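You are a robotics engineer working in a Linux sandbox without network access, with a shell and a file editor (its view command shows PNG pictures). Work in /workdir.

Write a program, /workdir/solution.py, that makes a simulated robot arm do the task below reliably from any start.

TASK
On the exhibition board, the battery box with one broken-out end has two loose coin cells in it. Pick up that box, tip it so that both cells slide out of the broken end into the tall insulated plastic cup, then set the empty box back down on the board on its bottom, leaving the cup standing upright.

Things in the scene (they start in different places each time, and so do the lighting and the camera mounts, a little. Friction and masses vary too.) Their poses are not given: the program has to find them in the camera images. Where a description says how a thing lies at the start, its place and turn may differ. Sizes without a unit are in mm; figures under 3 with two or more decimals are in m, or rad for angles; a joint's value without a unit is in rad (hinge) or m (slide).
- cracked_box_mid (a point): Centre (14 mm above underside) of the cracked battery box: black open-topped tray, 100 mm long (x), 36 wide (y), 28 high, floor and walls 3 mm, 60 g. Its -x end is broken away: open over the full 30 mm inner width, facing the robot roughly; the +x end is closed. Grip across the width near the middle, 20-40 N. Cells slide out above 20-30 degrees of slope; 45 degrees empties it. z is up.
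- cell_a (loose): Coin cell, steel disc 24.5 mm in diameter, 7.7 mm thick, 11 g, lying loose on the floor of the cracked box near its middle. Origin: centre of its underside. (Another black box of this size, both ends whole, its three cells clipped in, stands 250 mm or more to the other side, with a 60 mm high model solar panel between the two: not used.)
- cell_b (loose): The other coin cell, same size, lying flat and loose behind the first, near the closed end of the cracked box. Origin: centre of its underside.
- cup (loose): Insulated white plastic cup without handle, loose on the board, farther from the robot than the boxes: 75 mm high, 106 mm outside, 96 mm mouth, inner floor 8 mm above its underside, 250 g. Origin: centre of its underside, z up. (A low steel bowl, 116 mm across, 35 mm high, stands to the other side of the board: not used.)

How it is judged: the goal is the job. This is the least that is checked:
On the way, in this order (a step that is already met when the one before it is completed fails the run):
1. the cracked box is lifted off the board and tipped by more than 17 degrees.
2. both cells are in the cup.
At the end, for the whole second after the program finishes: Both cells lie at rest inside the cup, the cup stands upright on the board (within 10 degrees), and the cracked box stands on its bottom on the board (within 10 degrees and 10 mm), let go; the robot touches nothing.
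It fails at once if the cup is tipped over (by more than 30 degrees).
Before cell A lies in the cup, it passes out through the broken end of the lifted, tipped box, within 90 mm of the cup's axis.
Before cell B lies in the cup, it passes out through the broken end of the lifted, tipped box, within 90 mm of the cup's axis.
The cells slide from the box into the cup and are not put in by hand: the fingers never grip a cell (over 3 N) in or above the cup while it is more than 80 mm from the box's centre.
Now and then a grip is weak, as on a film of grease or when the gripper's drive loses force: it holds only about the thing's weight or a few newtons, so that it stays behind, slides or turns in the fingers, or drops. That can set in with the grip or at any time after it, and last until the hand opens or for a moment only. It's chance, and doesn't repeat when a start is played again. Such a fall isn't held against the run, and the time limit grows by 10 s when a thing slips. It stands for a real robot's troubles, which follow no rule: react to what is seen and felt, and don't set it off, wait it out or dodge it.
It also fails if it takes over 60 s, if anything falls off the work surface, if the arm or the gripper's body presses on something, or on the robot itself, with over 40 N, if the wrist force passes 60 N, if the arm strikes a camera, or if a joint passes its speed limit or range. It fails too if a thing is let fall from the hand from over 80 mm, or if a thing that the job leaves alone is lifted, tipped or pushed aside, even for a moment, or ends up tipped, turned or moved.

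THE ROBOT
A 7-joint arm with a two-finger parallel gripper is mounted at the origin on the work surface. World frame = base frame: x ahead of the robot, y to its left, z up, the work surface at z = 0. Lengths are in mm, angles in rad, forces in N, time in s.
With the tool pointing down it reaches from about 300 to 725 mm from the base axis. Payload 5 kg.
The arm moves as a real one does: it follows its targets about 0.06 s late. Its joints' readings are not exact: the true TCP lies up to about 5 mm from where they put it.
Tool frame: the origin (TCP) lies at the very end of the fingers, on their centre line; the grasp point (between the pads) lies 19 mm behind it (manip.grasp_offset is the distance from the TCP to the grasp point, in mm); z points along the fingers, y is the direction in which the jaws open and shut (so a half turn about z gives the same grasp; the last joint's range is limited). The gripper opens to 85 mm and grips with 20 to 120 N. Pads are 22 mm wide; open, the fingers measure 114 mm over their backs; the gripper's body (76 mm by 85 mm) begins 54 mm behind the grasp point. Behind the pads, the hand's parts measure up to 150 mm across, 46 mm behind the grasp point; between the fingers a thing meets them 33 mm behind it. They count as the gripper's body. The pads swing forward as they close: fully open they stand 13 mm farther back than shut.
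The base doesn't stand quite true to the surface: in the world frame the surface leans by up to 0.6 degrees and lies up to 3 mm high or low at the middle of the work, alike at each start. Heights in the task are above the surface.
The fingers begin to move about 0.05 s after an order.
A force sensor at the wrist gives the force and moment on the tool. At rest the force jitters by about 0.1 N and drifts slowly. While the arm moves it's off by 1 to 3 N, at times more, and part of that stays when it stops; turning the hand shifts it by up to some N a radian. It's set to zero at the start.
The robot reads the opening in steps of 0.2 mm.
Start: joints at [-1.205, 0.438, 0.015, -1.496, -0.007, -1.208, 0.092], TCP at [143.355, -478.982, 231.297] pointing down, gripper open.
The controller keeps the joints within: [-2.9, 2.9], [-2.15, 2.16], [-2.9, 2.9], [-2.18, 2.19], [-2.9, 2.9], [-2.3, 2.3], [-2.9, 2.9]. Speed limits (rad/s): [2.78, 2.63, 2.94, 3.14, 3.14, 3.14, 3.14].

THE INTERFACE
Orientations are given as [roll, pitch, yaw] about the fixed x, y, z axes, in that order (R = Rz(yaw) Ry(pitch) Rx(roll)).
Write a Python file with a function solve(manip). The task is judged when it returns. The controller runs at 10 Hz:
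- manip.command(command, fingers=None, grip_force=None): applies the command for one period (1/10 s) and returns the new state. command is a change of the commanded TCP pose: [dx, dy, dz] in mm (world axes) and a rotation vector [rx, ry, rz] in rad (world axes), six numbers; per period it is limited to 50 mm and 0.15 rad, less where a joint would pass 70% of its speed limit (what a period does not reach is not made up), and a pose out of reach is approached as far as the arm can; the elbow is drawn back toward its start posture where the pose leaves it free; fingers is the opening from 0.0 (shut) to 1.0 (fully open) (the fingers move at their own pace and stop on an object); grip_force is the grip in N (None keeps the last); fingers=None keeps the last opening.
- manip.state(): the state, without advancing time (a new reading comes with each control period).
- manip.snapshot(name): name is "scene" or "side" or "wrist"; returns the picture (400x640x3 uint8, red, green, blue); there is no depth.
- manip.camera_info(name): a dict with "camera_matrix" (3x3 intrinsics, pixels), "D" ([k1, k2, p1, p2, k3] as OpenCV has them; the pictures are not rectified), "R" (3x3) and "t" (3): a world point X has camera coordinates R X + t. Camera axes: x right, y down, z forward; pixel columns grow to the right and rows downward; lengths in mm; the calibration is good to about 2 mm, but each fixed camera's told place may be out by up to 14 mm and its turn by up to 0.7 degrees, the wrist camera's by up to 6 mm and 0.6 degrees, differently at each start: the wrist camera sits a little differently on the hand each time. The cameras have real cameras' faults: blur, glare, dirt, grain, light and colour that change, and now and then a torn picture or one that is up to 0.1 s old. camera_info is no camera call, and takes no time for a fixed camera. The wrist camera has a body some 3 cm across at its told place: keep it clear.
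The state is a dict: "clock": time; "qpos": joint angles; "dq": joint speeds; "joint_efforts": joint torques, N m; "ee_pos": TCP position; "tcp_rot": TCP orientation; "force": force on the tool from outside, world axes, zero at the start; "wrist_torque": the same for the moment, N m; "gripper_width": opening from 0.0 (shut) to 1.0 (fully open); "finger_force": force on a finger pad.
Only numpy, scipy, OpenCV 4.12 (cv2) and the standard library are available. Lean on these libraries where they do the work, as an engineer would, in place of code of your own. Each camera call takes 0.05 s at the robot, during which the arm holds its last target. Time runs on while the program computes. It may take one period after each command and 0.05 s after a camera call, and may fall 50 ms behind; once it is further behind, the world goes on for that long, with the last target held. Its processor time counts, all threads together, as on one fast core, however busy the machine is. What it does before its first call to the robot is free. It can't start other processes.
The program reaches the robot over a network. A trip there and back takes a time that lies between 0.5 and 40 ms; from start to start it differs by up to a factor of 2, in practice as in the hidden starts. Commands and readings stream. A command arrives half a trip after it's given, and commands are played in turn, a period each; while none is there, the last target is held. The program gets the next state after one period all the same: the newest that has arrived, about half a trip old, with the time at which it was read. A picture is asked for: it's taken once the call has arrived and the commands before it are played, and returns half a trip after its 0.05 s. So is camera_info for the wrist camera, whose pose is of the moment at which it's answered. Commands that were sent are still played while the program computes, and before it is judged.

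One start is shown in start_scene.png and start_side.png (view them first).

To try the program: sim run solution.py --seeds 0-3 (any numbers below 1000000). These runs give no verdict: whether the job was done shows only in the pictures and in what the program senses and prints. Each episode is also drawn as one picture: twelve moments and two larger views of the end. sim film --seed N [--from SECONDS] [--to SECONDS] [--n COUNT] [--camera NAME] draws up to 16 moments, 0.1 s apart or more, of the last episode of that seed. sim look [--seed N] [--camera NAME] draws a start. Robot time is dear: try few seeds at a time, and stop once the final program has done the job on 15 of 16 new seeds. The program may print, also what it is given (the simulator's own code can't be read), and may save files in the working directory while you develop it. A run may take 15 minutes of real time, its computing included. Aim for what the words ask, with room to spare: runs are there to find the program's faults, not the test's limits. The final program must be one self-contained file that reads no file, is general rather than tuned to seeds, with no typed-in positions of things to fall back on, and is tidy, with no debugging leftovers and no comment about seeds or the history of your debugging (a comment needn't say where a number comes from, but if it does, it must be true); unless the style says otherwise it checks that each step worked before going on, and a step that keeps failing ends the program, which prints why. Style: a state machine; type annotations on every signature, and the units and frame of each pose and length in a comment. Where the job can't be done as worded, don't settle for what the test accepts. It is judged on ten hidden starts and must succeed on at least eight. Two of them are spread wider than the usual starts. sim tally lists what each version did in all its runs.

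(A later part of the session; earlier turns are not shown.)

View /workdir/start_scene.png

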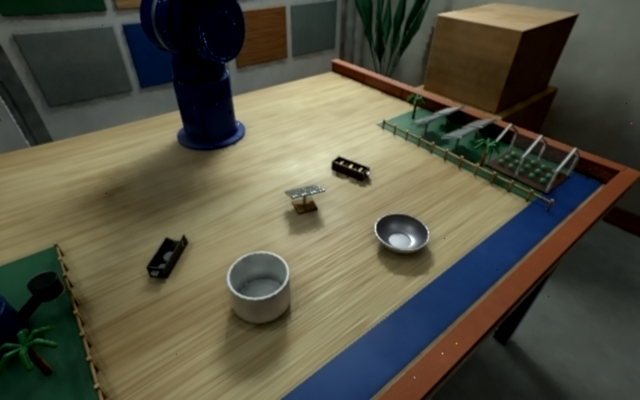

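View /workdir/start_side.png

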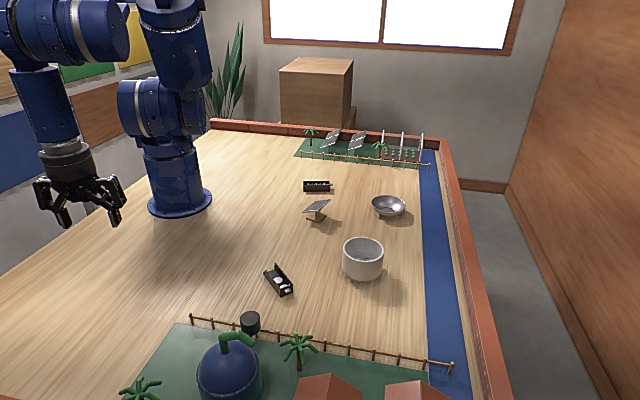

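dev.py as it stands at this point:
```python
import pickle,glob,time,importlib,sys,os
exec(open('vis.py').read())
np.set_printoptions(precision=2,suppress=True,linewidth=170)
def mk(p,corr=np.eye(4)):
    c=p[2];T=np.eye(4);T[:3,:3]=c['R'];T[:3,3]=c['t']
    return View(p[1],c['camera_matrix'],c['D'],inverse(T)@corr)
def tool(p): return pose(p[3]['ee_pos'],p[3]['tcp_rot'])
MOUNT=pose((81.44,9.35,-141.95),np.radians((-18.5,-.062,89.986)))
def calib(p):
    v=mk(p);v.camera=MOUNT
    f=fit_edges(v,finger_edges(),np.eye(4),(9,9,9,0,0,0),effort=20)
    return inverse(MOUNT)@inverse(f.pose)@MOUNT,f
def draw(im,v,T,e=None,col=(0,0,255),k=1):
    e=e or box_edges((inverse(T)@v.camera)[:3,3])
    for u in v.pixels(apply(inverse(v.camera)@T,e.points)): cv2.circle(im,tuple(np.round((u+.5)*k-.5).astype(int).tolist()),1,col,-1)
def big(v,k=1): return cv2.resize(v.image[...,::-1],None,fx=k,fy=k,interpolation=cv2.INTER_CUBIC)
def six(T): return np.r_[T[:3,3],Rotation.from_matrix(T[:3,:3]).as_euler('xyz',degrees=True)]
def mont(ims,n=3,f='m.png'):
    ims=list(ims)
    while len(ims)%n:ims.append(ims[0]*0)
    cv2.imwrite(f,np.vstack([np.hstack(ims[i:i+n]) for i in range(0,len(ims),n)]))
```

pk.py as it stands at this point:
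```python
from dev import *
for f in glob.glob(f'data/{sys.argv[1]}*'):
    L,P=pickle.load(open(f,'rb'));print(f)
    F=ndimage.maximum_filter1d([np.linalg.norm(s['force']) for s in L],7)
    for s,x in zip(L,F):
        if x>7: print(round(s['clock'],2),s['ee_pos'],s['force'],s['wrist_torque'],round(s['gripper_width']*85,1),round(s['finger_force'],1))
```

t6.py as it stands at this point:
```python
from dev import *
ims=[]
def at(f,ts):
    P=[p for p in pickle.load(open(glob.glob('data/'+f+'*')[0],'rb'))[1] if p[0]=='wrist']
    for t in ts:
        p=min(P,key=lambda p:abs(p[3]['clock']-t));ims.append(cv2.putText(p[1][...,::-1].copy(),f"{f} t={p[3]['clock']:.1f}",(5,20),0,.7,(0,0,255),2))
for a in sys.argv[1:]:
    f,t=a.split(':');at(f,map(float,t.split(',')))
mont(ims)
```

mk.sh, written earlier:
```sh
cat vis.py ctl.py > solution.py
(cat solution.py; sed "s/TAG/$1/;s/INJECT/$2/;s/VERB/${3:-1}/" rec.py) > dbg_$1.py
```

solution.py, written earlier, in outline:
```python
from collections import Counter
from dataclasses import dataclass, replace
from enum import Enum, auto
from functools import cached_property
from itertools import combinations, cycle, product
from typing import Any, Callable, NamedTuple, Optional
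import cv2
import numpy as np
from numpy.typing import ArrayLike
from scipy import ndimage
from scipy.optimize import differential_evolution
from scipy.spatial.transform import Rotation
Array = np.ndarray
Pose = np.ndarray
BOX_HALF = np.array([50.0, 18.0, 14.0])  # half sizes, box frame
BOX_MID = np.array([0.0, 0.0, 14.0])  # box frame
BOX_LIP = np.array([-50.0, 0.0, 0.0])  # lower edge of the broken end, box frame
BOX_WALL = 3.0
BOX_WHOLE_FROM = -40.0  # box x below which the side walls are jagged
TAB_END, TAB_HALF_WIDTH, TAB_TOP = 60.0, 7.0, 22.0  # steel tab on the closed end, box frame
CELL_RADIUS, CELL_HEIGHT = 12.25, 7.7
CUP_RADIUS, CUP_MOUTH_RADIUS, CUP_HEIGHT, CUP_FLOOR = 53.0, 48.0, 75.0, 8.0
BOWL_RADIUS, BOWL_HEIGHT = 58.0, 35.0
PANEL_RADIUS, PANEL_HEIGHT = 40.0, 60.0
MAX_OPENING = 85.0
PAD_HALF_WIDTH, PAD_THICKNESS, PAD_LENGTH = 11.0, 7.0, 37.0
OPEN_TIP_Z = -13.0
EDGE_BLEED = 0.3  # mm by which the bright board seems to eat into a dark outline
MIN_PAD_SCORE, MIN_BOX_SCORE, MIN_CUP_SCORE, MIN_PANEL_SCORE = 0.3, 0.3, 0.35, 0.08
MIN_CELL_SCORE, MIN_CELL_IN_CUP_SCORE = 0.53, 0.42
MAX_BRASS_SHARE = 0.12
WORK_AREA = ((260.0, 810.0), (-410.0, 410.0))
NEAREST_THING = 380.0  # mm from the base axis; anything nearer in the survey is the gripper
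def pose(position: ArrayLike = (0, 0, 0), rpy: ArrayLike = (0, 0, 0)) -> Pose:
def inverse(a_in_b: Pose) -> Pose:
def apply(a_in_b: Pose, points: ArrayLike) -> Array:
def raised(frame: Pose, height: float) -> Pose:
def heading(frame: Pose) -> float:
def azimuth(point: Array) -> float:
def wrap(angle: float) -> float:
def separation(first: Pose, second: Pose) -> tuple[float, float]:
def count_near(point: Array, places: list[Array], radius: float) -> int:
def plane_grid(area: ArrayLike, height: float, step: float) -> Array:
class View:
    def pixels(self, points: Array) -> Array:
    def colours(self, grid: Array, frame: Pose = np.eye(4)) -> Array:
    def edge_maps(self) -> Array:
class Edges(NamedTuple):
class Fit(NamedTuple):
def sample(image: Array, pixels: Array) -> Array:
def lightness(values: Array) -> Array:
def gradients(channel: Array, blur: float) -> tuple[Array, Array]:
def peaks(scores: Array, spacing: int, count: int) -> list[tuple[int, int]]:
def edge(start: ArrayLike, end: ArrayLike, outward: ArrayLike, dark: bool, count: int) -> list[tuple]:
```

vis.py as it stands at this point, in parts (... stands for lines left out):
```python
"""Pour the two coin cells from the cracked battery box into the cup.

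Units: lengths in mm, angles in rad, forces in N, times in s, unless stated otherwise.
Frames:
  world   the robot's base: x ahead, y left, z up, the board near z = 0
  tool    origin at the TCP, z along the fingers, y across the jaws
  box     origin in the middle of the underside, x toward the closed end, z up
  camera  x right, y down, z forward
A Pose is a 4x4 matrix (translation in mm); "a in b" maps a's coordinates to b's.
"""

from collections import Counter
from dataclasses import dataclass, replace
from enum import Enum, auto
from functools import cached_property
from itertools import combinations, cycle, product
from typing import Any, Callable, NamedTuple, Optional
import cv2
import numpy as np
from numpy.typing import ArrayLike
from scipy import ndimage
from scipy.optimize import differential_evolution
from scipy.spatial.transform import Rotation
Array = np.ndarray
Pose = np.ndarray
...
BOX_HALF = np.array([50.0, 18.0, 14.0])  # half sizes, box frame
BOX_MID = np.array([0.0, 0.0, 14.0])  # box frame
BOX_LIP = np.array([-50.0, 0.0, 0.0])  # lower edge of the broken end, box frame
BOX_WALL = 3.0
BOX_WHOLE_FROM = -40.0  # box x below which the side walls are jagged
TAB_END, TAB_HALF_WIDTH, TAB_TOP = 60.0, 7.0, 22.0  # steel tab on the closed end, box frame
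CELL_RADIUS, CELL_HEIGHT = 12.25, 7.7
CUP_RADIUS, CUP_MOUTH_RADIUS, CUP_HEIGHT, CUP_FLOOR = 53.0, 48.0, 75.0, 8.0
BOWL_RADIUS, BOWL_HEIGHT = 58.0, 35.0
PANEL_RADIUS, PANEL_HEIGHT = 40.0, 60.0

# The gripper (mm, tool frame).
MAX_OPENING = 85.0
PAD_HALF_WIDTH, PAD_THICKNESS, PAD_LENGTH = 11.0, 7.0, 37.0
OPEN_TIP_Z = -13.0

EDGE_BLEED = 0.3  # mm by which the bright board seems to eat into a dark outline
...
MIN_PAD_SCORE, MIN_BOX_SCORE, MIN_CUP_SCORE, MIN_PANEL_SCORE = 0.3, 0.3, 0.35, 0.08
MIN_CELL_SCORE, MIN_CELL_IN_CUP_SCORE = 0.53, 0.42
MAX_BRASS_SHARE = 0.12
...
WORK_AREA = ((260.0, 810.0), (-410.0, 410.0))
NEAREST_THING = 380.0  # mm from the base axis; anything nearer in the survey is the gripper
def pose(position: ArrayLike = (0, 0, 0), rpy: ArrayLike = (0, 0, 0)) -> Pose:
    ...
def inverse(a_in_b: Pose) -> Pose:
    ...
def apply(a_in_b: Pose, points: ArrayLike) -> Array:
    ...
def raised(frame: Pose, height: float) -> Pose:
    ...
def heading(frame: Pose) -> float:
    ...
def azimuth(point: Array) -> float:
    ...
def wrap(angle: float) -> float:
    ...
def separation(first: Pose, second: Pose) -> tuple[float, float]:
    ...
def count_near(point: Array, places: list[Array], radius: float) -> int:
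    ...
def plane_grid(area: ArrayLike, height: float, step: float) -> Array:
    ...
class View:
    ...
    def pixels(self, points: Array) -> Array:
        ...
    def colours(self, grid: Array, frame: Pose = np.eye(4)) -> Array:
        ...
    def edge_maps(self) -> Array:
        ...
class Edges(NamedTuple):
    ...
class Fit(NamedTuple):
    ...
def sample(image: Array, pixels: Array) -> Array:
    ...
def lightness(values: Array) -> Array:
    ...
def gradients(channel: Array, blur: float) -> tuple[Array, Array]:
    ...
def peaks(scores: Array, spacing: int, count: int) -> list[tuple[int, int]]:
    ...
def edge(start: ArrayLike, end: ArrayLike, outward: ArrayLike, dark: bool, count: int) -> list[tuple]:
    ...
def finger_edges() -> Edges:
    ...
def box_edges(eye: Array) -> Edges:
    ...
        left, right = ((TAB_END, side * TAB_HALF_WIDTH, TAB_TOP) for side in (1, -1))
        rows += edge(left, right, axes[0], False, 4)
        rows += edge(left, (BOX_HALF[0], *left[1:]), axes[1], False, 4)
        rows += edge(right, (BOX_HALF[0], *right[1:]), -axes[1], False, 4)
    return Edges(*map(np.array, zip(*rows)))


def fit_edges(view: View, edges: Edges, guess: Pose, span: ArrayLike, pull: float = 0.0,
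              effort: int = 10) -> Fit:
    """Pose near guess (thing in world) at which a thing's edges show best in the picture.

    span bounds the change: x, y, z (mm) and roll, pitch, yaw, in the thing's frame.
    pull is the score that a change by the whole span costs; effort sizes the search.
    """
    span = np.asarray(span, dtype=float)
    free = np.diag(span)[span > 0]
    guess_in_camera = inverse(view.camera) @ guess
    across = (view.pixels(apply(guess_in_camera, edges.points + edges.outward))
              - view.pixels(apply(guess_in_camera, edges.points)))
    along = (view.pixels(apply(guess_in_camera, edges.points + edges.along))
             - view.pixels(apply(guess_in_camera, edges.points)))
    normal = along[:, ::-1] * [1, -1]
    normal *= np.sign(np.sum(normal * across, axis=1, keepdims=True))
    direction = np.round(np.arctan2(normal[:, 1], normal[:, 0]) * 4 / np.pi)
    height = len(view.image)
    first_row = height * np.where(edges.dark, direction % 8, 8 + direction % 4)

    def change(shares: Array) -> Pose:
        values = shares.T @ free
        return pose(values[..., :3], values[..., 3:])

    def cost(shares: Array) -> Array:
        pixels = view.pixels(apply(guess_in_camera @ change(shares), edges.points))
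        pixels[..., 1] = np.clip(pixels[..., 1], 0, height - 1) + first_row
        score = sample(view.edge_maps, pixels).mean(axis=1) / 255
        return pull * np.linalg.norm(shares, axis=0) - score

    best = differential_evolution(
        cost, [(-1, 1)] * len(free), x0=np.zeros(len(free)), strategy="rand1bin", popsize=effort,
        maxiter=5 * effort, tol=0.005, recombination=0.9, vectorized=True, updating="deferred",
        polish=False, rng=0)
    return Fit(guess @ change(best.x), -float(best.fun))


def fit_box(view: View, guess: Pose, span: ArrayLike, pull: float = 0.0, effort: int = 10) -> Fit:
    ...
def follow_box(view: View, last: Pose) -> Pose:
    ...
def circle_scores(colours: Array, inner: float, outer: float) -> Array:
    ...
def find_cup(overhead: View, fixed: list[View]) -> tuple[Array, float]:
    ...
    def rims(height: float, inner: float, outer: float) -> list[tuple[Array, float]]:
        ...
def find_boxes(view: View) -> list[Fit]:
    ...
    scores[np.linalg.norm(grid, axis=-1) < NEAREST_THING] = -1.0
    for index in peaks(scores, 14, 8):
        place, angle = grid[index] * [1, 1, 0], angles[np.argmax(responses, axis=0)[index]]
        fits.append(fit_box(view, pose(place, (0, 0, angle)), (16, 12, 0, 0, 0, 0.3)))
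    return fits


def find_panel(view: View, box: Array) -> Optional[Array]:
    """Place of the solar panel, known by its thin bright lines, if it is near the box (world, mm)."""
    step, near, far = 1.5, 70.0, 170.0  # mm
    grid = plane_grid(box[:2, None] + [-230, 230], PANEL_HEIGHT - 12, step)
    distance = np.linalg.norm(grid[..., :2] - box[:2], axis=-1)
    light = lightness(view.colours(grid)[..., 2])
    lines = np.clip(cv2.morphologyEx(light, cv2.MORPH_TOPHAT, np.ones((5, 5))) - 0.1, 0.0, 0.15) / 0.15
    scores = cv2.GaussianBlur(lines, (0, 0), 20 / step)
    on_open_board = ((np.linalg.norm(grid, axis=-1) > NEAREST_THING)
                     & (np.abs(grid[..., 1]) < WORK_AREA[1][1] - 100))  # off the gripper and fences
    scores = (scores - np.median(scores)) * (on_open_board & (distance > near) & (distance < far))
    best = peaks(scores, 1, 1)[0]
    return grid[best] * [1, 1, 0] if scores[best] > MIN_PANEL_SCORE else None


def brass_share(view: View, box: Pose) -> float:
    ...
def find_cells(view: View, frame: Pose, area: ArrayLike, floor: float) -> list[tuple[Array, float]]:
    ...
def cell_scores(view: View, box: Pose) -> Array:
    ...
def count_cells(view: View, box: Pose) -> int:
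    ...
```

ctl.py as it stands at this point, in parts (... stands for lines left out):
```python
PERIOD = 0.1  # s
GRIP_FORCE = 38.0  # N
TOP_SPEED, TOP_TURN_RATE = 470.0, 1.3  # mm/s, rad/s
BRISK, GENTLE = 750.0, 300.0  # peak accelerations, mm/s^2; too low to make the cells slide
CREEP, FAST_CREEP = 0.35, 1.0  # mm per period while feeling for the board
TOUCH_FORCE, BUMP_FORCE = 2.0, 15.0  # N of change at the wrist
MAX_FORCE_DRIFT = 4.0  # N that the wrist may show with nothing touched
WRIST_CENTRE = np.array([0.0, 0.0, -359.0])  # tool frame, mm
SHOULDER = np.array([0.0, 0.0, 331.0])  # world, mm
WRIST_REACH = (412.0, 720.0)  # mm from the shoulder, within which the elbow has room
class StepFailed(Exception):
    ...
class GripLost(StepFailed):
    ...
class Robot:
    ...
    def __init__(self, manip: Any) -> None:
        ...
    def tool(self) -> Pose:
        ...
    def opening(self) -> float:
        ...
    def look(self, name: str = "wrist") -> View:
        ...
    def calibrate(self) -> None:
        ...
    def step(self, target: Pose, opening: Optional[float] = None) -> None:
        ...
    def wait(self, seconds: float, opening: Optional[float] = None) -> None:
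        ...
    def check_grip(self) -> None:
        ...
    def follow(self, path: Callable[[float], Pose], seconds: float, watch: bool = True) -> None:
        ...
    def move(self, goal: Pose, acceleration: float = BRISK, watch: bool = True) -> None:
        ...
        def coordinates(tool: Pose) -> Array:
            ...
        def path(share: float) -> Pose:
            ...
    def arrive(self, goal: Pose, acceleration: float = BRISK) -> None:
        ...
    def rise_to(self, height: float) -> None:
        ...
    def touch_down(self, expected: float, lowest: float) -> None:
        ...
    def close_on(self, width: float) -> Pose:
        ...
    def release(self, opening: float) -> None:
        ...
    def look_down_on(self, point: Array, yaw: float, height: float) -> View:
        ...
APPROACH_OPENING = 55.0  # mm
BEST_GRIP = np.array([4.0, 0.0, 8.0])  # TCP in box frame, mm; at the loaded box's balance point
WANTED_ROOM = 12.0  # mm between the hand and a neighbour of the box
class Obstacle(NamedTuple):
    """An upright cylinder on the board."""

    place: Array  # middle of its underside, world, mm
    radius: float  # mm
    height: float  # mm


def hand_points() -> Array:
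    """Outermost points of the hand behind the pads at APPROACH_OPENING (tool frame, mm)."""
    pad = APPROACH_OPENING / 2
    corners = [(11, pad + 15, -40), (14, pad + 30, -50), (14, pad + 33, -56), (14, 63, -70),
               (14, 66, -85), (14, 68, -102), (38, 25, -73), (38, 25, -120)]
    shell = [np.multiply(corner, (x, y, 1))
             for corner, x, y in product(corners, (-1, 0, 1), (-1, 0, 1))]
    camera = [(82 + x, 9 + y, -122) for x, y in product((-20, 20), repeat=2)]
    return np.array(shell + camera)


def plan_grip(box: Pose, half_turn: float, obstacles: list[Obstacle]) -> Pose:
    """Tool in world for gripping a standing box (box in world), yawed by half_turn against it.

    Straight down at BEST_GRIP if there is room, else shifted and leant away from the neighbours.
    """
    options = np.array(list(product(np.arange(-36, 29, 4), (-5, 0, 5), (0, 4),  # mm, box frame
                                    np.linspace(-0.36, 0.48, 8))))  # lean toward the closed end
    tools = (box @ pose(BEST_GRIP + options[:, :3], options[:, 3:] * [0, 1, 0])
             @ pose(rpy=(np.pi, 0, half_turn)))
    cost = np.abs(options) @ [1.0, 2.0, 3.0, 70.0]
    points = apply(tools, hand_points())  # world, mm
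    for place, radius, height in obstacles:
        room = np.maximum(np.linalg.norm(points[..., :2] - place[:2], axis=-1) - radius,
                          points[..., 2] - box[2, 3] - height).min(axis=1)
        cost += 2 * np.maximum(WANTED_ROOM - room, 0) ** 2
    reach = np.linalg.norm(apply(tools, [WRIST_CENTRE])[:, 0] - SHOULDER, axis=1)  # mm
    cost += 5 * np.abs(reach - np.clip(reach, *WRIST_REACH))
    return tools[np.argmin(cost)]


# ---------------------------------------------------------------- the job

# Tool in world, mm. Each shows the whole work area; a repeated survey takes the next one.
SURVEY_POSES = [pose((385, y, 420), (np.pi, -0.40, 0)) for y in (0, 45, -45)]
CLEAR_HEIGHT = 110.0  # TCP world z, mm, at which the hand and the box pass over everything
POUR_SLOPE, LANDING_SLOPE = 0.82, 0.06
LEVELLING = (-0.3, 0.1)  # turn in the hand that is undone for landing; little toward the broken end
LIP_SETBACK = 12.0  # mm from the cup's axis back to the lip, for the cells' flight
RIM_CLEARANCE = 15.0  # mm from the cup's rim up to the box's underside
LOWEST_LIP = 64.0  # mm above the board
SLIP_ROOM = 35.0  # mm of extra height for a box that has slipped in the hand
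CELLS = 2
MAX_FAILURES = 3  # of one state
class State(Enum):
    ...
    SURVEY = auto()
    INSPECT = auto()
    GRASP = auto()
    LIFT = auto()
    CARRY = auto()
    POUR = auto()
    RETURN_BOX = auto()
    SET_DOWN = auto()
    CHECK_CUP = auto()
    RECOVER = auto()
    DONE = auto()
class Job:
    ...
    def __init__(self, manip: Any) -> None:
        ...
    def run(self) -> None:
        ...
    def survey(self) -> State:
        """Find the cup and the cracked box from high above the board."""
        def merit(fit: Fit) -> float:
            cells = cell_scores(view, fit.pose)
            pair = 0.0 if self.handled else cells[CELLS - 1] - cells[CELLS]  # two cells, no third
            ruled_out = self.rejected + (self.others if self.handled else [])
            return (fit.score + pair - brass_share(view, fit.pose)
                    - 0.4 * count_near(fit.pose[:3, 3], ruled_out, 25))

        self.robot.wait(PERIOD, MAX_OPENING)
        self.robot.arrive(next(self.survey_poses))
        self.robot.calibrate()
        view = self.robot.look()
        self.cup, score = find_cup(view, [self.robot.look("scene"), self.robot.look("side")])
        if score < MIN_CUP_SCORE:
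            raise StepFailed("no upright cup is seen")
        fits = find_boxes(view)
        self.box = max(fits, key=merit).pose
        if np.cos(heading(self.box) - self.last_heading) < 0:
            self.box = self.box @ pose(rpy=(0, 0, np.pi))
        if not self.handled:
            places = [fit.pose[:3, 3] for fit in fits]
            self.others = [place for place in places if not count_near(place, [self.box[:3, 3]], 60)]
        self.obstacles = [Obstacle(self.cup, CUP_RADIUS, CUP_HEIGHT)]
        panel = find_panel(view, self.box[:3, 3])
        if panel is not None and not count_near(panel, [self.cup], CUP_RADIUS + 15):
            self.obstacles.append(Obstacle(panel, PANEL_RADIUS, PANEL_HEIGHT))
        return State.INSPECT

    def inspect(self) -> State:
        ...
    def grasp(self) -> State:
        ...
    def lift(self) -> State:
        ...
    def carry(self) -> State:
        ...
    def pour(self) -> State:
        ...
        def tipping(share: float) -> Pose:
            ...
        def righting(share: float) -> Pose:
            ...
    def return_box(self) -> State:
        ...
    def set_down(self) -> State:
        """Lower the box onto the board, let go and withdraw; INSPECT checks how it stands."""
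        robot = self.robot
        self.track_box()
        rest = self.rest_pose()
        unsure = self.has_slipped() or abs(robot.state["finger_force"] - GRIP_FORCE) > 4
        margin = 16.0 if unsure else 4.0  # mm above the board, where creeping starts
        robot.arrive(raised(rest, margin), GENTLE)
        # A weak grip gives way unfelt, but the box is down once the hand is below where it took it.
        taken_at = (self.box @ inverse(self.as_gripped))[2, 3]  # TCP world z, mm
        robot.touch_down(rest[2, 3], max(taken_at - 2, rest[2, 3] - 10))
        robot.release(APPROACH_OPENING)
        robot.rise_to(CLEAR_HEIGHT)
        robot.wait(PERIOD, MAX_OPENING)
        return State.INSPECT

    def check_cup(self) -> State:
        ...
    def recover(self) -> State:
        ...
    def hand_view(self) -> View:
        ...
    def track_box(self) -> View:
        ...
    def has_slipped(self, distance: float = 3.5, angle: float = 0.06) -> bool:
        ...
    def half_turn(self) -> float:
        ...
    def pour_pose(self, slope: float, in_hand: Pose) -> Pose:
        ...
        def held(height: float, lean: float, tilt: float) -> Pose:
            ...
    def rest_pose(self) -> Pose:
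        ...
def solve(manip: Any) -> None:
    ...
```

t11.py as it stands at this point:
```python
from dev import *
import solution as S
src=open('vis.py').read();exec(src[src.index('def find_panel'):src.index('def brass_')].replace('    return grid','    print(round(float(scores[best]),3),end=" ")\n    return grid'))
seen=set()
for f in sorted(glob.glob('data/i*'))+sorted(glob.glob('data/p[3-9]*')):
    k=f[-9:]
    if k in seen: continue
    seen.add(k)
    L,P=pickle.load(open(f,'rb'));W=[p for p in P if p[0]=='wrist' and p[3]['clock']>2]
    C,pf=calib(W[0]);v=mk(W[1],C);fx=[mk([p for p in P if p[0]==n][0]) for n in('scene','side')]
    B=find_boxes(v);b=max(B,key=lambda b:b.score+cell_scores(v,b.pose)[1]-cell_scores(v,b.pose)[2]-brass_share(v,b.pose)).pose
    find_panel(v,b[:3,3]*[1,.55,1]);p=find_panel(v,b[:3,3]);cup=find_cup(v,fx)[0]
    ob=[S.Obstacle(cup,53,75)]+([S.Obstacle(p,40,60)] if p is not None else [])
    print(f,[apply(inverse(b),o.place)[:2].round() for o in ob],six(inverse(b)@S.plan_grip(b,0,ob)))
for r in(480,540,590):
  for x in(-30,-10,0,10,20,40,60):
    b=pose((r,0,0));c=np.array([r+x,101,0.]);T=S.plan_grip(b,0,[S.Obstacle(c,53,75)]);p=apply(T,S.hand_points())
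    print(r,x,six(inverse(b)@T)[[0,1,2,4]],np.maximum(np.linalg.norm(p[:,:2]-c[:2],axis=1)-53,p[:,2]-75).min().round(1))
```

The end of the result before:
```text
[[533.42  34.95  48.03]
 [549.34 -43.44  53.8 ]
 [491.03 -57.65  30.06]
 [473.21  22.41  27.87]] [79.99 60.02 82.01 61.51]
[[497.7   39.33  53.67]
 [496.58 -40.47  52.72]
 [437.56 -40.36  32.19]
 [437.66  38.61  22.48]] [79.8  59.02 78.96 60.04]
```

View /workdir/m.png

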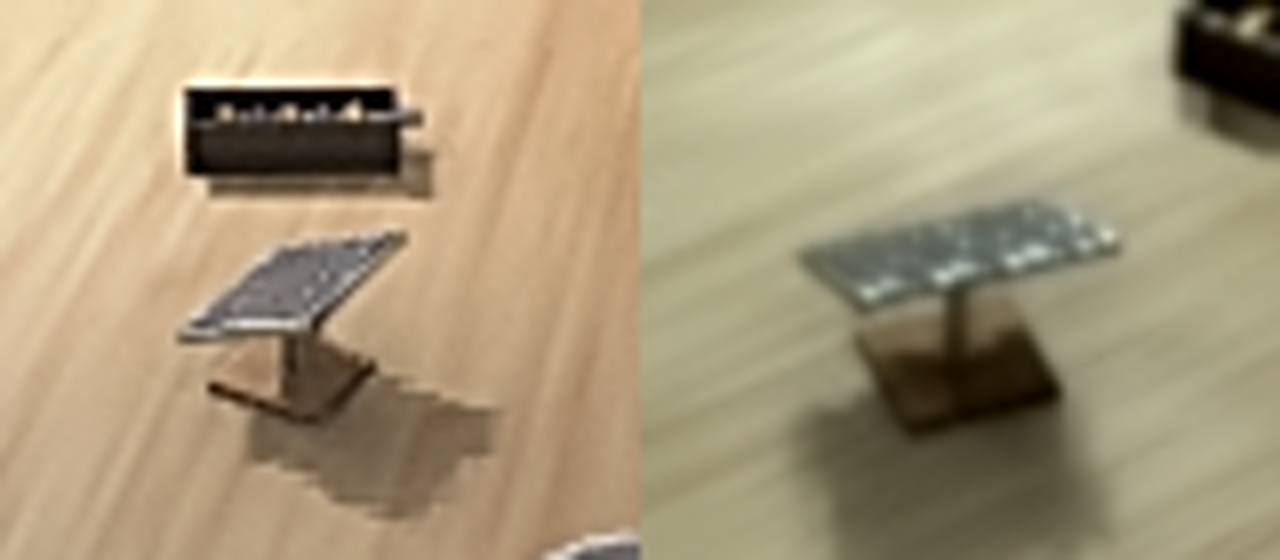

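```bash
cd /workdir; python3 - <<'E'
s=open('vis.py').read()
def rep(a,b):
    global s
    assert a in s,a
    s=s.replace(a,b)
def sec(a,b,new):
    global s
    i=s.index(a);j=s.index(b,i);s=s[:i]+new+s[j:]
rep("PANEL_RADIUS, PANEL_HEIGHT = 40.0, 60.0\n","PANEL_LOW, PANEL_HIGH = (-30.0, 0.0, 33.0), (30.0, 0.0, 60.0)  # middles of its edges, panel frame\nPANEL_SIDE = np.array([0.0, 40.0, 0.0])  # from its middle to one side, panel frame\n")
rep("  camera  x right","  panel   origin on the board under the solar panel, x toward its high edge, z up\n  camera  x right")
rep('''-> Optional[Array]:
    """Place of the solar panel, known by its thin bright lines, if it is near the box (world, mm)."""''','''-> Optional[Pose]:
    """Solar panel in world, known by its thin bright lines, if it is near box (world, mm)."""''')
rep("PANEL_HEIGHT - 12","(PANEL_LOW[2] + PANEL_HIGH[2]) / 2")
rep("    return grid[best] * [1, 1, 0] if scores[best] > MIN_PANEL_SCORE else None\n",'''    if scores[best] < MIN_PANEL_SCORE:
        return None
    guesses = [pose(grid[best] * [1, 1, 0], (0, 0, yaw)) for yaw in (-0.45, 0.0, 0.45)]
    fits = [fit_edges(view, panel_edges(), guess, (22, 22, 0, 0, 0, 0.3), effort=15) for guess in guesses]
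    return fits[int(np.argmax([fit.score for fit in fits]))].pose
''')
rep("(22, 22, 0, 0, 0, 0.3), effort=15) for guess in guesses]","(22, 22, 0, 0, 0, 0.3), effort=15)\n            for guess in guesses]")
rep("def fit_edges",'''def panel_edges() -> Edges:
    """Outline of the solar panel's plate (panel frame)."""
    rows = []
    for sign, middle in ((-1, PANEL_LOW), (1, PANEL_HIGH)):
        side = sign * PANEL_SIDE
        rows += edge(middle - side, middle + side, (sign, 0, 0), False, 16)
        rows += edge(PANEL_LOW + side, PANEL_HIGH + side, (0, sign, 0), False, 16)
    return Edges(*map(np.array, zip(*rows)))


def fit_edges''')
open('vis.py','w').write(s)
s=open('ctl.py').read()
sec("        if panel is not None and","        return State.INSPECT",'''        if panel is not None and not count_near(panel[:3, 3], [self.cup], CUP_RADIUS + 15):
            self.obstacles += panel_obstacles(panel)
''')
rep("def hand_points",'''def panel_obstacles(panel: Pose) -> list[Obstacle]:
    """The sloping plate of the solar panel (panel in world) as a grid of thin posts."""
    tops = [middle + share * PANEL_SIDE  # panel frame, mm
            for middle in np.linspace(PANEL_LOW, PANEL_HIGH, 6) for share in np.linspace(-1, 1, 7)]
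    return [Obstacle(top * [1, 1, 0], 2.0, top[2]) for top in apply(panel, tops)]


def hand_points''')
rep('''of the hand behind the pads at''','of the hand at')
sec("    corners = [(11","    shell =",'''    corners = [(11, pad + 7, -5), (11, pad + 9, -22), (11, pad + 15, -40), (14, pad + 22, -46),
               (14, pad + 30, -49), (14, pad + 33, -56), (14, 63, -70), (14, 66, -85),
               (14, 68, -102), (38, 25, -73), (38, 25, -120)]
''')
sec("    for place, radius, height in obstacles","    reach = np.linalg.norm(apply(tools",'''    room = np.full(len(tools), WANTED_ROOM)  # mm
    for place, radius, height in obstacles:
        beside = np.hypot(points[..., 0] - place[0], points[..., 1] - place[1]) - radius
        above = points[..., 2] - box[2, 3] - height
        room = np.minimum(room, np.maximum(beside, above).min(axis=1))
    cost += 2 * (WANTED_ROOM - room) ** 2
''')
open('ctl.py','w').write(s)
E
sh mk.sh p8 None 1
cat > t11.py <<'E'
from dev import *
import solution as S
src=open('ctl.py').read();exec(src[src.index('def plan_grip'):src.index('# ---------------------------------------------------------------- the job')].replace('    return tools','    print("room",room[np.argmin(cost)].round(1),end=" ")\n    return tools'),vars(S))
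seen=set();ims=[]
for f in sorted(glob.glob('data/i*'))+sorted(glob.glob('data/p[3-9]*')):
    k=f[-9:]
    if k in seen: continue
    seen.add(k)
    L,P=pickle.load(open(f,'rb'));W=[p for p in P if p[0]=='wrist' and p[3]['clock']>2]
    C,pf=calib(W[0]);v=mk(W[1],C);fx=[mk([p for p in P if p[0]==n][0]) for n in('scene','side')]
    B=find_boxes(v);b=max(B,key=lambda b:b.score+cell_scores(v,b.pose)[1]-cell_scores(v,b.pose)[2]-brass_share(v,b.pose)).pose
    p=find_panel(v,b[:3,3]);cup=find_cup(v,fx)[0]
    ob=[S.Obstacle(cup,53,75)]+(S.panel_obstacles(p) if p is not None else []);t=time.process_time()
    print(f,six(inverse(b)@S.plan_grip(b,0,ob)),round(time.process_time()-t,2));im=big(v)
    if p is not None:draw(im,v,p,panel_edges())
    ims.append(im[60:320,130:510])
mont(ims,5)
E
python3 t11.py
```

View /workdir/m.png

```text
unused ['solve'] long []
room 12.0 data/i1_31431.pkl [  4.  -0.   8. 180.   0.   0.] 0.01
room 12.0 data/i2_35882.pkl [  4.   0.   8. 180.   0.   0.] 0.01
room 12.0 data/i3_37797.pkl [  4.   0.   8. 180.   0.   0.] 0.05
room 12.0 data/i4_33750.pkl [  4.   0.   8. 180.   0.   0.] 0.04
room 12.0 data/i5_31007.pkl [  4.  -0.   8. 180.   0.   0.] 0.05
room 12.0 data/p3_33057.pkl [  4.   0.   8. 180.   0.   0.] 0.0
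room 12.0 data/p3_33215.pkl [  4.   0.   8. 180.   0.   0.] 0.01
room 12.0 data/p3_33340.pkl [  4.  -0.   8. 180.   0.   0.] 0.04
room 12.0 data/p3_35601.pkl [  4.  -0.   8. 180.   0.   0.] 0.05
room 12.0 data/p4_34585.pkl [  4.  -0.   8. 180.   0.   0.] 0.05
room 12.0 data/p4_34986.pkl [  4.  -0.   8. 180.   0.   0.] 0.01
room 12.0 data/p4_35136.pkl [  4.   0.   8. 180.   0.   0.] 0.04
room 12.0 data/p5_32948.pkl [  4.   0.   8. 180.   0.   0.] 0.0
room 11.6 data/p5_34584.pkl [ 32.   -5.    8.  180.   27.5   0. ] 0.05
room 12.0 data/p6_34079.pkl [  4.   0.   8. 180.   0.   0.] 0.05
room 7.1 data/p6_35128.pkl [-32.     5.     8.   180.     6.88   0.  ] 0.05
room 12.0 data/p7_33279.pkl [ 32.   0.   8. 180.   0.   0.] 0.05
room 12.0 data/p7_35296.pkl [  4.   0.   8. 180.   0.   0.] 0.05
room 12.0 data/p7_38069.pkl [  4.   0.   8. 180.   0.   0.] 0.01
```

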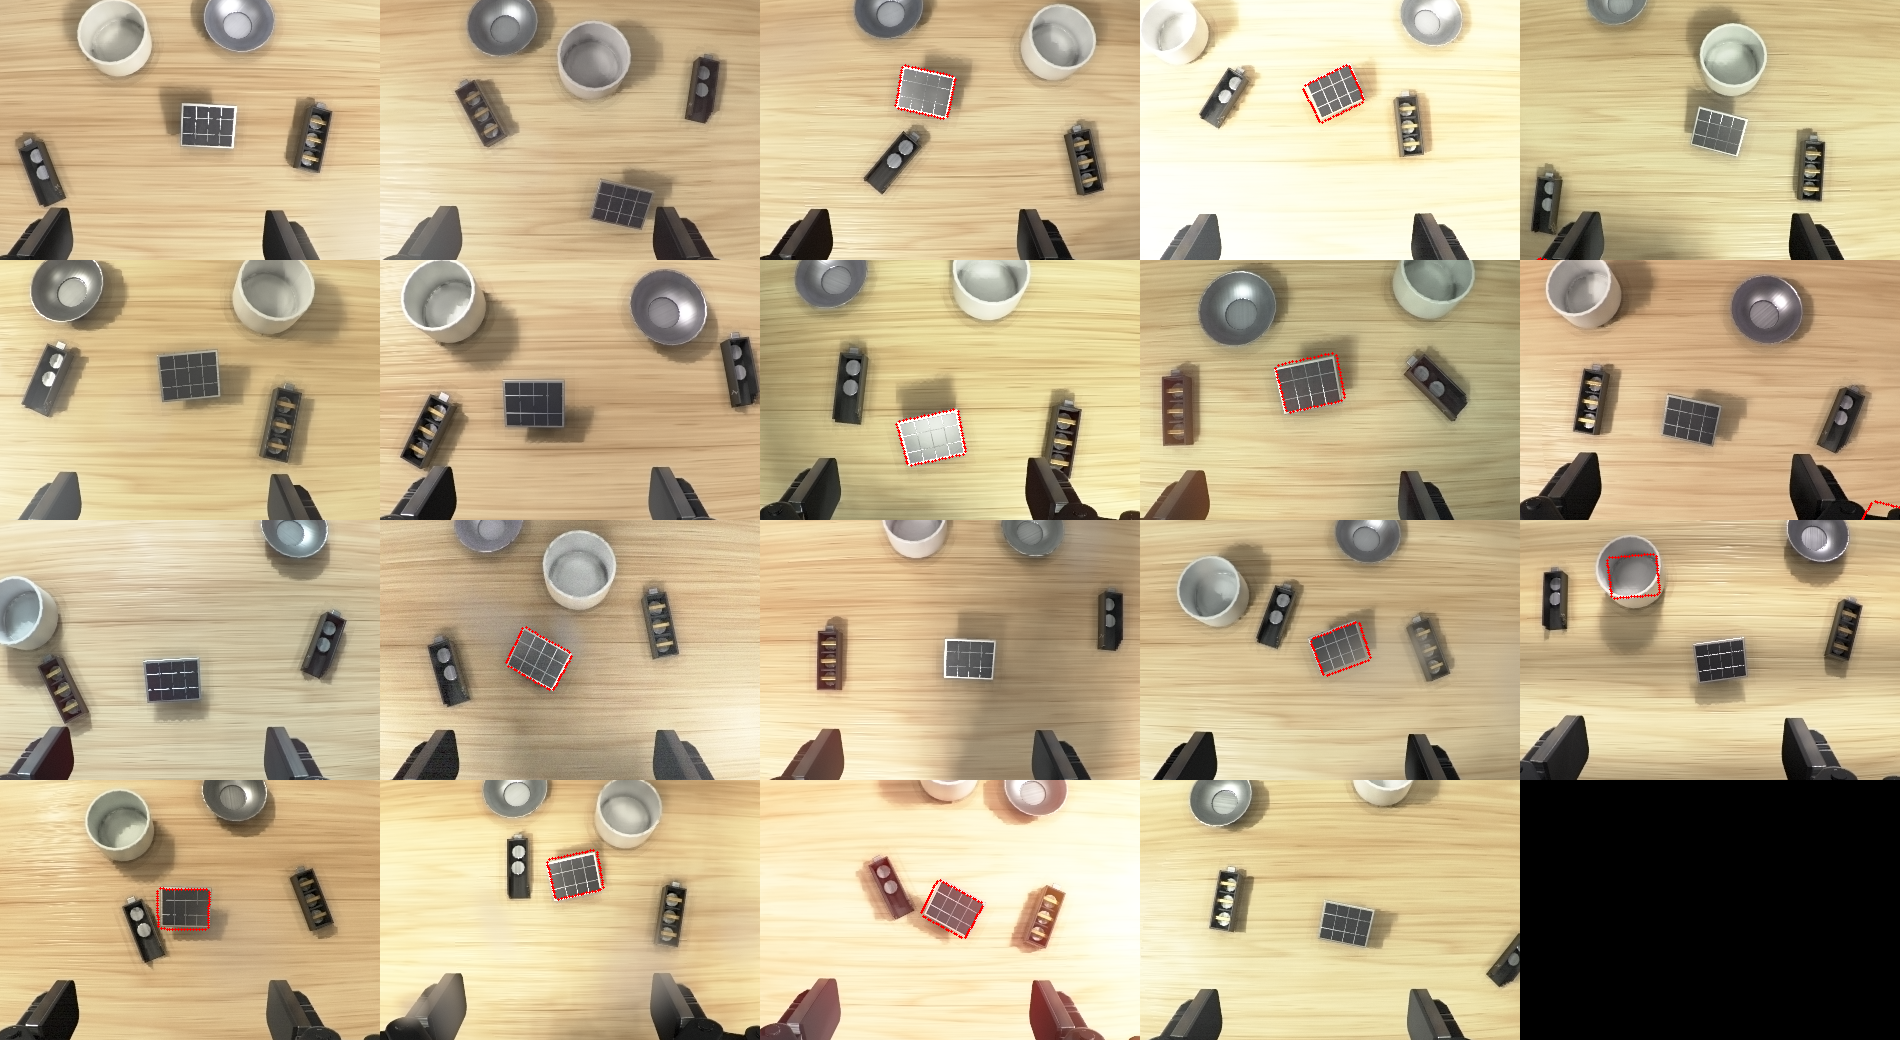

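```bash
cd /workdir; python3 - <<'E'
s=open('vis.py').read()
def rep(a,b):
    global s
    assert a in s,a
    s=s.replace(a,b)
def sec(a,b,new):
    global s
    i=s.index(a);j=s.index(b,i);s=s[:i]+new+s[j:]
rep("def find_panel(view: View, box: Array)","def find_panel(view: View, box: Array, cup: Array)")
rep('''if it is near box (world, mm)."""''','''if it stands near the box.

    box and cup are places (world, mm).
    """''')
sec("    on_open_board =","    best = peaks(scores, 1, 1)[0]\n    if scores",'''    possible = ((distance > near) & (distance < far)
                & (np.linalg.norm(grid[..., :2] - cup[:2], axis=-1) > CUP_RADIUS + 20)
                & (np.linalg.norm(grid, axis=-1) > NEAREST_THING)
                & (np.abs(grid[..., 1]) < WORK_AREA[1][1] / 2))  # it stands between the two boxes
    scores = (scores - np.median(scores)) * possible
''')
open('vis.py','w').write(s)
s=open('ctl.py').read()
rep("find_panel(view, self.box[:3, 3])","find_panel(view, self.box[:3, 3], self.cup)")
rep(" and not count_near(panel[:3, 3], [self.cup], CUP_RADIUS + 15)","")
open('ctl.py','w').write(s)
E
sh mk.sh p8 None 1 && for s in 215 234; do sim run dbg_p8.py --seeds $s | grep -v "survey\|return_b\|carry"; done; sed -i 's/x>7/x>5.5/' pk.py; python3 pk.py p8; python3 t6.py p8_35128:5.4,25.6,40 p8_33279:5.4,25.6,40
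```

View /workdir/m.png

```text
unused ['solve'] long []
seed 215: ran (26.76 s, 1.07 s of it while the program computed)
  peaks (forces smoothed over 0.04 s; joint_speed as a share of its limit): {'wrist_N': 12.02, 'joint_speed': 0.33}
  printed:
    data/p8_35128.pkl
       > 2.8 inspect box [428.14  69.37   0.     0.     0.    22.47] hand [0. 0. 0. 0. 0. 0.] [600. 108.   0.]
       > 5.4 grasp box [432.53  69.44  -3.56   0.     0.    22.1 ] hand [0. 0. 0. 0. 0. 0.] [600. 108.   0.]
       > 8.4 lift box [432.7   73.25  -3.74  -0.01  -0.3   20.02] hand [  25.34    0.98    6.97 -179.75    6.87    2.09] [600. 108.   0.]
       > 12.3 pour box [432.7   73.25  -3.74  -0.01  -0.3   20.02] hand [  25.62    0.98    7.4  -179.75    6.32    2.08] [600. 108.   0.]
       > 19.2 set_down box [432.7   73.25  -3.74  -0.01  -0.3   20.02] hand [  25.33    0.99    4.47 -179.75    9.53    2.1 ] [600. 108.   0.]
       > 22.5 inspect box [432.7   73.25  -3.74  -0.01  -0.3   20.02] hand [  25.52    0.99    4.05 -179.75    9.54    2.1 ] [600. 108.   0.]
       > 23.5 check_cup box [432.11  73.83  -3.7    0.     0.    21.89] hand [  25.52    0.99    4.05 -179.75    9.54    2.1 ] [600. 108.   0.]
    Done: 2 cells poured, 2 of them seen lying flat in the cup.
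seed 215 drawn, picture: /workdir/pics/film_45_215.png
1 run
seed 234: ran (41.39 s, 1.18 s of it while the program computed)
  peaks (forces smoothed over 0.04 s; joint_speed as a share of its limit): {'wrist_N': 20.12, 'joint_speed': 0.37}
  printed:
    data/p8_33279.pkl
       > 2.8 inspect box [531.87  83.94   0.     0.     0.     2.06] hand [0. 0. 0. 0. 0. 0.] [ 620. -100.    0.]
       > 5.4 grasp box [532.06  85.03  -5.02   0.     0.     2.02] hand [0. 0. 0. 0. 0. 0.] [ 620. -100.    0.]
       > 8.7 lift box [532.7   85.13  -3.86   0.06  -0.25   2.18] hand [-32.53  -0.06   8.47 180.     0.    -0.16] [ 620. -100.    0.]
    9.2 s, LIFT: the box slips in the fingers
       > 9.2 recover box [532.7   85.13  -3.86   0.06  -0.25   2.18] hand [-35.46  -0.06  25.61 180.     5.93  -0.16] [ 620. -100.    0.]
       > 9.2 set_down box [532.7   85.13  -3.86   0.06  -0.25   2.18] hand [-35.46  -0.06  25.61 180.     5.93  -0.16] [ 620. -100.    0.]
       > 17.6 inspect box [532.7   85.13  -3.86   0.06  -0.25   2.18] hand [-35.46  -0.06  25.61 180.     5.93  -0.16] [ 620. -100.    0.]
       > 18.8 grasp box [535.56  84.16  -4.78   0.     0.     3.91] hand [-35.46  -0.06  25.61 180.     5.93  -0.16] [ 620. -100.    0.]
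       > 22.2 lift box [533.47  84.61 -11.09  -0.04  -0.09   3.14] hand [-26.28  -1.5   14.88 180.     0.     0.75] [ 620. -100.    0.]
    22.8 s, LIFT: the box slips in the fingers
       > 22.8 recover box [533.47  84.61 -11.09  -0.04  -0.09   3.14] hand [-25.47  -1.49  19.17 180.     0.95   0.75] [ 620. -100.    0.]
       > 22.8 set_down box [533.47  84.61 -11.09  -0.04  -0.09   3.14] hand [-25.47  -1.49  19.17 180.     0.95   0.75] [ 620. -100.    0.]
       > 27.9 inspect box [533.47  84.61 -11.09  -0.04  -0.09   3.14] hand [-25.47  -1.49  19.17 180.     0.95   0.75] [ 620. -100.    0.]
       > 29.1 grasp box [535.3   82.73  -5.13   0.     0.     4.1 ] hand [-25.47  -1.49  19.17 180.     0.95   0.75] [ 620. -100.    0.]
       > 32.4 lift box [533.3   83.64 -10.91   0.02  -0.08   3.42] hand [ -30.3    -1.31   14.18 -180.      0.      0.69] [ 620. -100.    0.]
    33.0 s, LIFT: the box slips in the fingers
    Giving up: LIFT failed 3 times.
       > 33.0 recover box [533.3   83.64 -10.91   0.02  -0.08   3.42] hand [ -28.45   -1.29   18.88 -180.      4.52    0.69] [ 620. -100.    0.]
       > 33.0 set_down box [533.3   83.64 -10.91   0.02  -0.08   3.42] hand [ -28.45   -1.29   18.88 -180.      4.52    0.69] [ 620. -100.    0.]
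seed 234 drawn, picture: /workdir/pics/film_46_234.png
1 run
data/p8_35128.pkl
18.0 [570.15 128.75 110.56] [ 0.49 -2.41 -2.12] [ 0.07 -0.03 -0.02] 35.0 38.0
18.1 [555.6  122.79 110.81] [ 1.   -3.19 -1.47] [ 0.04 -0.03 -0.02] 35.0 38.0
18.2 [538.31 115.45 110.71] [-0.9  -3.63 -0.44] [ 0.04 -0.04 -0.01] 35.0 38.0
18.3 [519.3  107.45 110.46] [-4.09 -4.11 -0.82] [ 0.04 -0.02 -0.02] 35.0 38.0
18.4 [499.56  99.11 110.29] [-1.13 -1.18 -1.57] [ 0.03 -0.04 -0.02] 35.0 38.0
18.5 [479.99  90.84 110.13] [-0.33 -3.65  0.09] [ 0.03 -0.03 -0.01] 35.0 38.0
18.6 [461.5   83.04 109.96] [-1.98 -1.8  -1.61] [ 0.01 -0.02 -0.02] 35.0 38.0
20.57 [409.2   64.47  17.97] [ 0.61 -1.54 -1.82] [ 0.04 -0.13 -0.01] 35.0 38.0
20.67 [409.48  64.55  14.3 ] [-0.46 -1.67 -0.85] [ 0.02 -0.16  0.  ] 35.0 38.1
20.77 [409.86  64.57  13.32] [-2.19 -1.74  3.98] [ 0.01 -0.01  0.  ] 35.0 38.4
20.87 [410.38  64.59  12.98] [-2.61 -1.92  4.92] [ 0.    0.05 -0.01] 35.0 38.6
20.97 [410.8   64.71  12.65] [-2.86 -2.63  6.33] [-0.03  0.07 -0.03] 35.0 38.7
21.07 [411.29  64.74  12.34] [-3.63 -2.78  7.31] [-0.06  0.11 -0.01] 35.0 37.9
21.17 [411.56  64.8   12.01] [-1.22 -1.61  0.15] [ 0.03 -0.12 -0.01] 37.5 0.0
21.27 [412.11  65.25  11.6 ] [-1.15 -1.37  0.05] [ 0.04 -0.13 -0.01] 52.0 0.0
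21.37 [411.04  65.1   11.47] [-2.26 -1.52 -0.3 ] [ 0.03 -0.13 -0.01] 55.0 0.0
data/p8_33279.pkl
21.7 [559.7   84.27   3.68] [-0.26  0.29  0.14] [-0.01  0.02  0.01] 51.4 0.0
21.8 [559.69  84.27   3.66] [-0.14 -0.12 -0.03] [-0.01  0.01  0.02] 40.1 0.0
21.9 [559.65  84.84   3.68] [-0.54  1.76  1.07] [ 0.22  0.   -0.01] 36.5 0.5
22.0 [559.77  84.91   3.83] [ 2.19  2.03 16.87] [ 0.49 -0.5   0.01] 35.0 38.6
22.1 [559.74  84.98   3.84] [ 3.59 -0.77 14.24] [-0.04 -0.7  -0.03] 35.0 38.3
22.2 [559.23  84.83   4.38] [-0.13  0.44 -0.86] [-0.01 -0.06  0.01] 35.4 21.1
22.46 [558.8   84.56   9.59] [-0.16 -0.13 -0.52] [ 0.01 -0.   -0.  ] 35.5 16.3
22.56 [557.69  84.19  11.75] [ 0.79 -0.06 -0.45] [ 0.   -0.02 -0.01] 34.8 44.4
31.93 [563.38  84.69   3.15] [-0.57  0.03  0.2 ] [-0.    0.01 -0.02] 51.4 0.0
32.03 [563.39  84.56   3.15] [-0.31  0.01  0.3 ] [-0.01  0.   -0.01] 40.1 0.0
32.13 [563.41  84.53   3.16] [-0.35  0.01  0.52] [-0.11 -0.02 -0.01] 36.5 0.4
32.23 [563.6   84.49   3.31] [-0.76  2.77 21.05] [ 0.58  0.08 -0.02] 35.0 39.6
32.33 [563.56  84.49   3.34] [0.32 0.95 2.88] [ 0.16 -0.12 -0.02] 35.0 37.5
32.43 [563.46  84.43   4.47] [-0.36  1.17 -0.32] [-0.01 -0.02 -0.01] 35.0 37.9
32.67 [563.13  84.16   9.55] [-0.02 -0.62 -0.4 ] [-0.01 -0.02 -0.01] 35.0 37.9
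38.27 [562.15  83.86   4.4 ] [-0.39  0.18 -0.35] [ 0.01 -0.01  0.  ] 35.0 37.9
38.38 [562.17  83.83   4.03] [-0.04  0.49 -0.23] [-0.   -0.03 -0.01] 35.0 37.9
38.48 [562.15  83.85   3.69] [-0.55  0.23 -0.47] [-0.   -0.02  0.01] 35.0 37.9
38.58 [562.1   83.85   3.51] [-2.76  1.15 10.85] [0.22 0.32 0.  ] 35.0 39.2
38.67 [562.26  83.87   3.44] [-0.98  0.22 -0.06] [-0.    0.02 -0.  ] 38.6 0.0
38.77 [562.5   83.9    3.47] [-0.43  0.09  0.42] [-0.01  0.01 -0.  ] 53.1 0.0
38.88 [562.47  83.89   3.43] [-0.31  0.07  0.32] [ 0.   -0.   -0.02] 55.0 0.0
```

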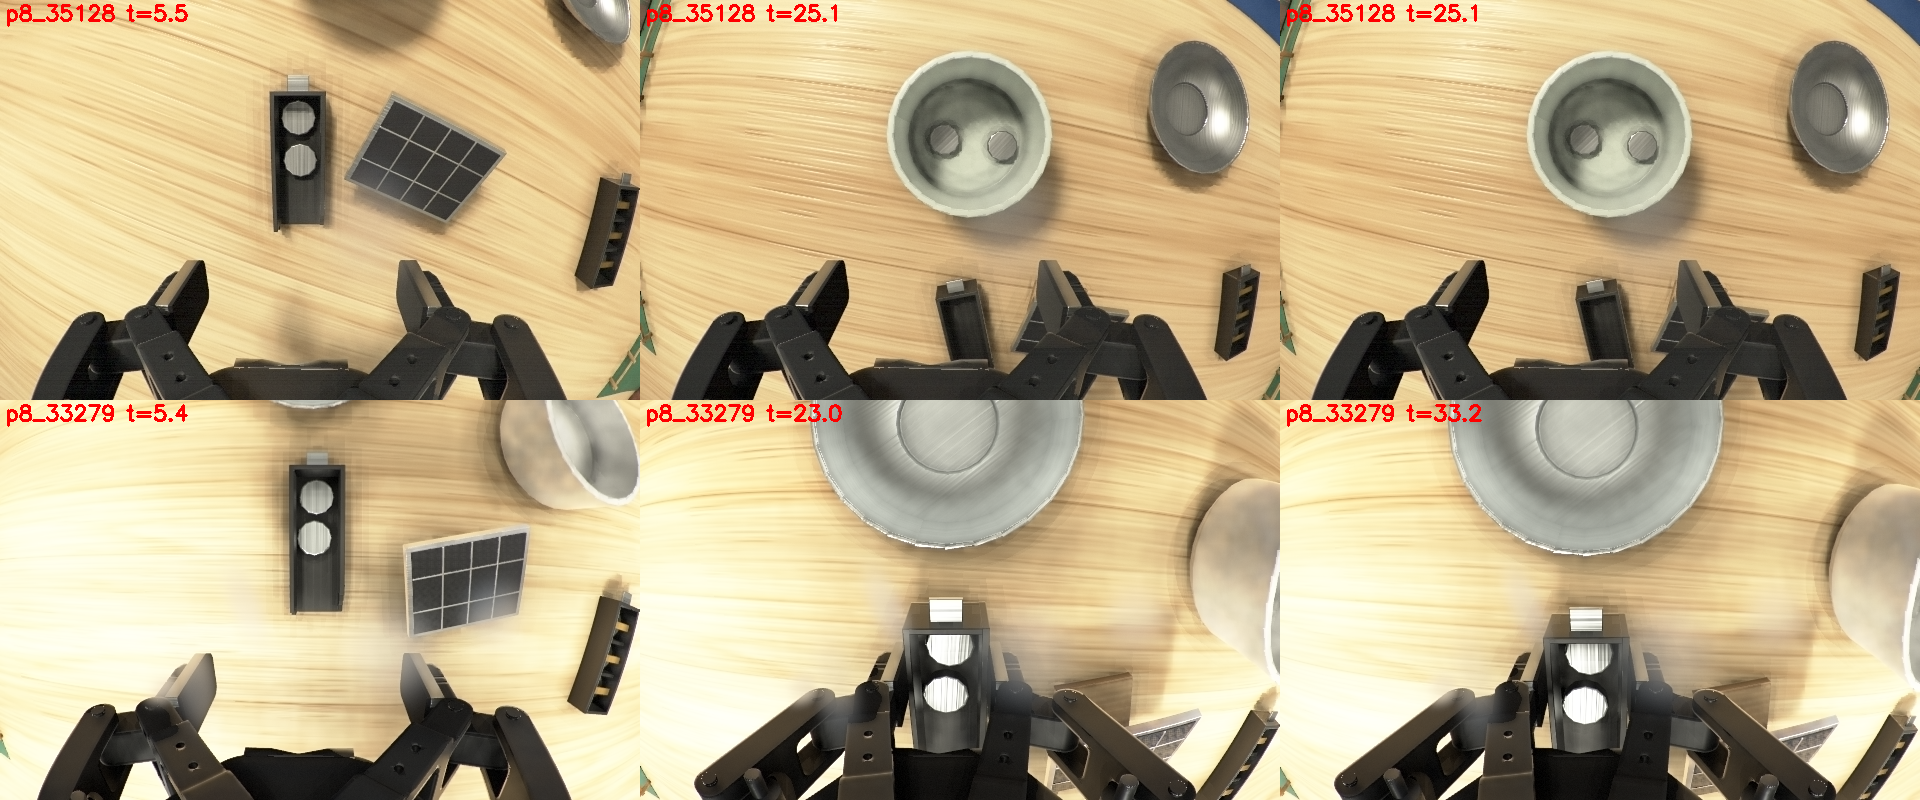

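```bash
cd /workdir; cat > t15.py <<'E'
from dev import *
A=[];y=[];seen=set()
for f in sorted(glob.glob('data/p[3-9]*')+glob.glob('data/i*')):
    if f[-9:] in seen: continue
    seen.add(f[-9:])
    L,P=pickle.load(open(f,'rb'));W=[p for p in P if p[0]=='wrist' and p[3]['clock']>2]
    C,pf=calib(W[0]);v=mk(W[0]);M=MOUNT@C
    u=int(v.pixels(apply(inverse(M),[(20,12,-83)]))[0,0]);g=v.image[330:,u-2:u+3,1].mean(1);r=330.5+np.argmin(np.diff(g))
    d=M[:3,:3]@np.r_[cv2.undistortPoints(np.array([[[u,r]]],float),v.matrix,v.distortion)[0,0],1];n=np.array([d[2],-d[0]]);n/=np.linalg.norm(n)
    A.append(n);y.append(n@M[[0,2],3]);print(r,(M[0,3]+d[0]/d[2]*(5-M[2,3])).round(),end=' | ')
x=np.linalg.lstsq(np.array(A),np.array(y))[0];print(x,np.array(A)@x-y)
E
python3 t15.py
```

```text
375.5 -70.0 | 373.5 -70.0 | 370.5 -67.0 | 381.5 -72.0 | 375.5 -70.0 | 378.5 -72.0 | 373.5 -69.0 | 353.5 -60.0 | 377.5 -71.0 | 350.5 -59.0 | 371.5 -68.0 | 391.5 -81.0 | 373.5 -69.0 | 380.5 -72.0 | 371.5 -72.0 | 358.5 -62.0 | 347.5 -59.0 | 359.5 -63.0 | 370.5 -68.0 | [ 19.88 -79.73] [-0.3  -0.03 -0.38 -0.81 -0.43 -0.26 -0.42  0.03 -0.58  0.25 -0.5   1.89 -0.44 -0.55  2.64 -0.42  0.61  0.02 -0.31]
```

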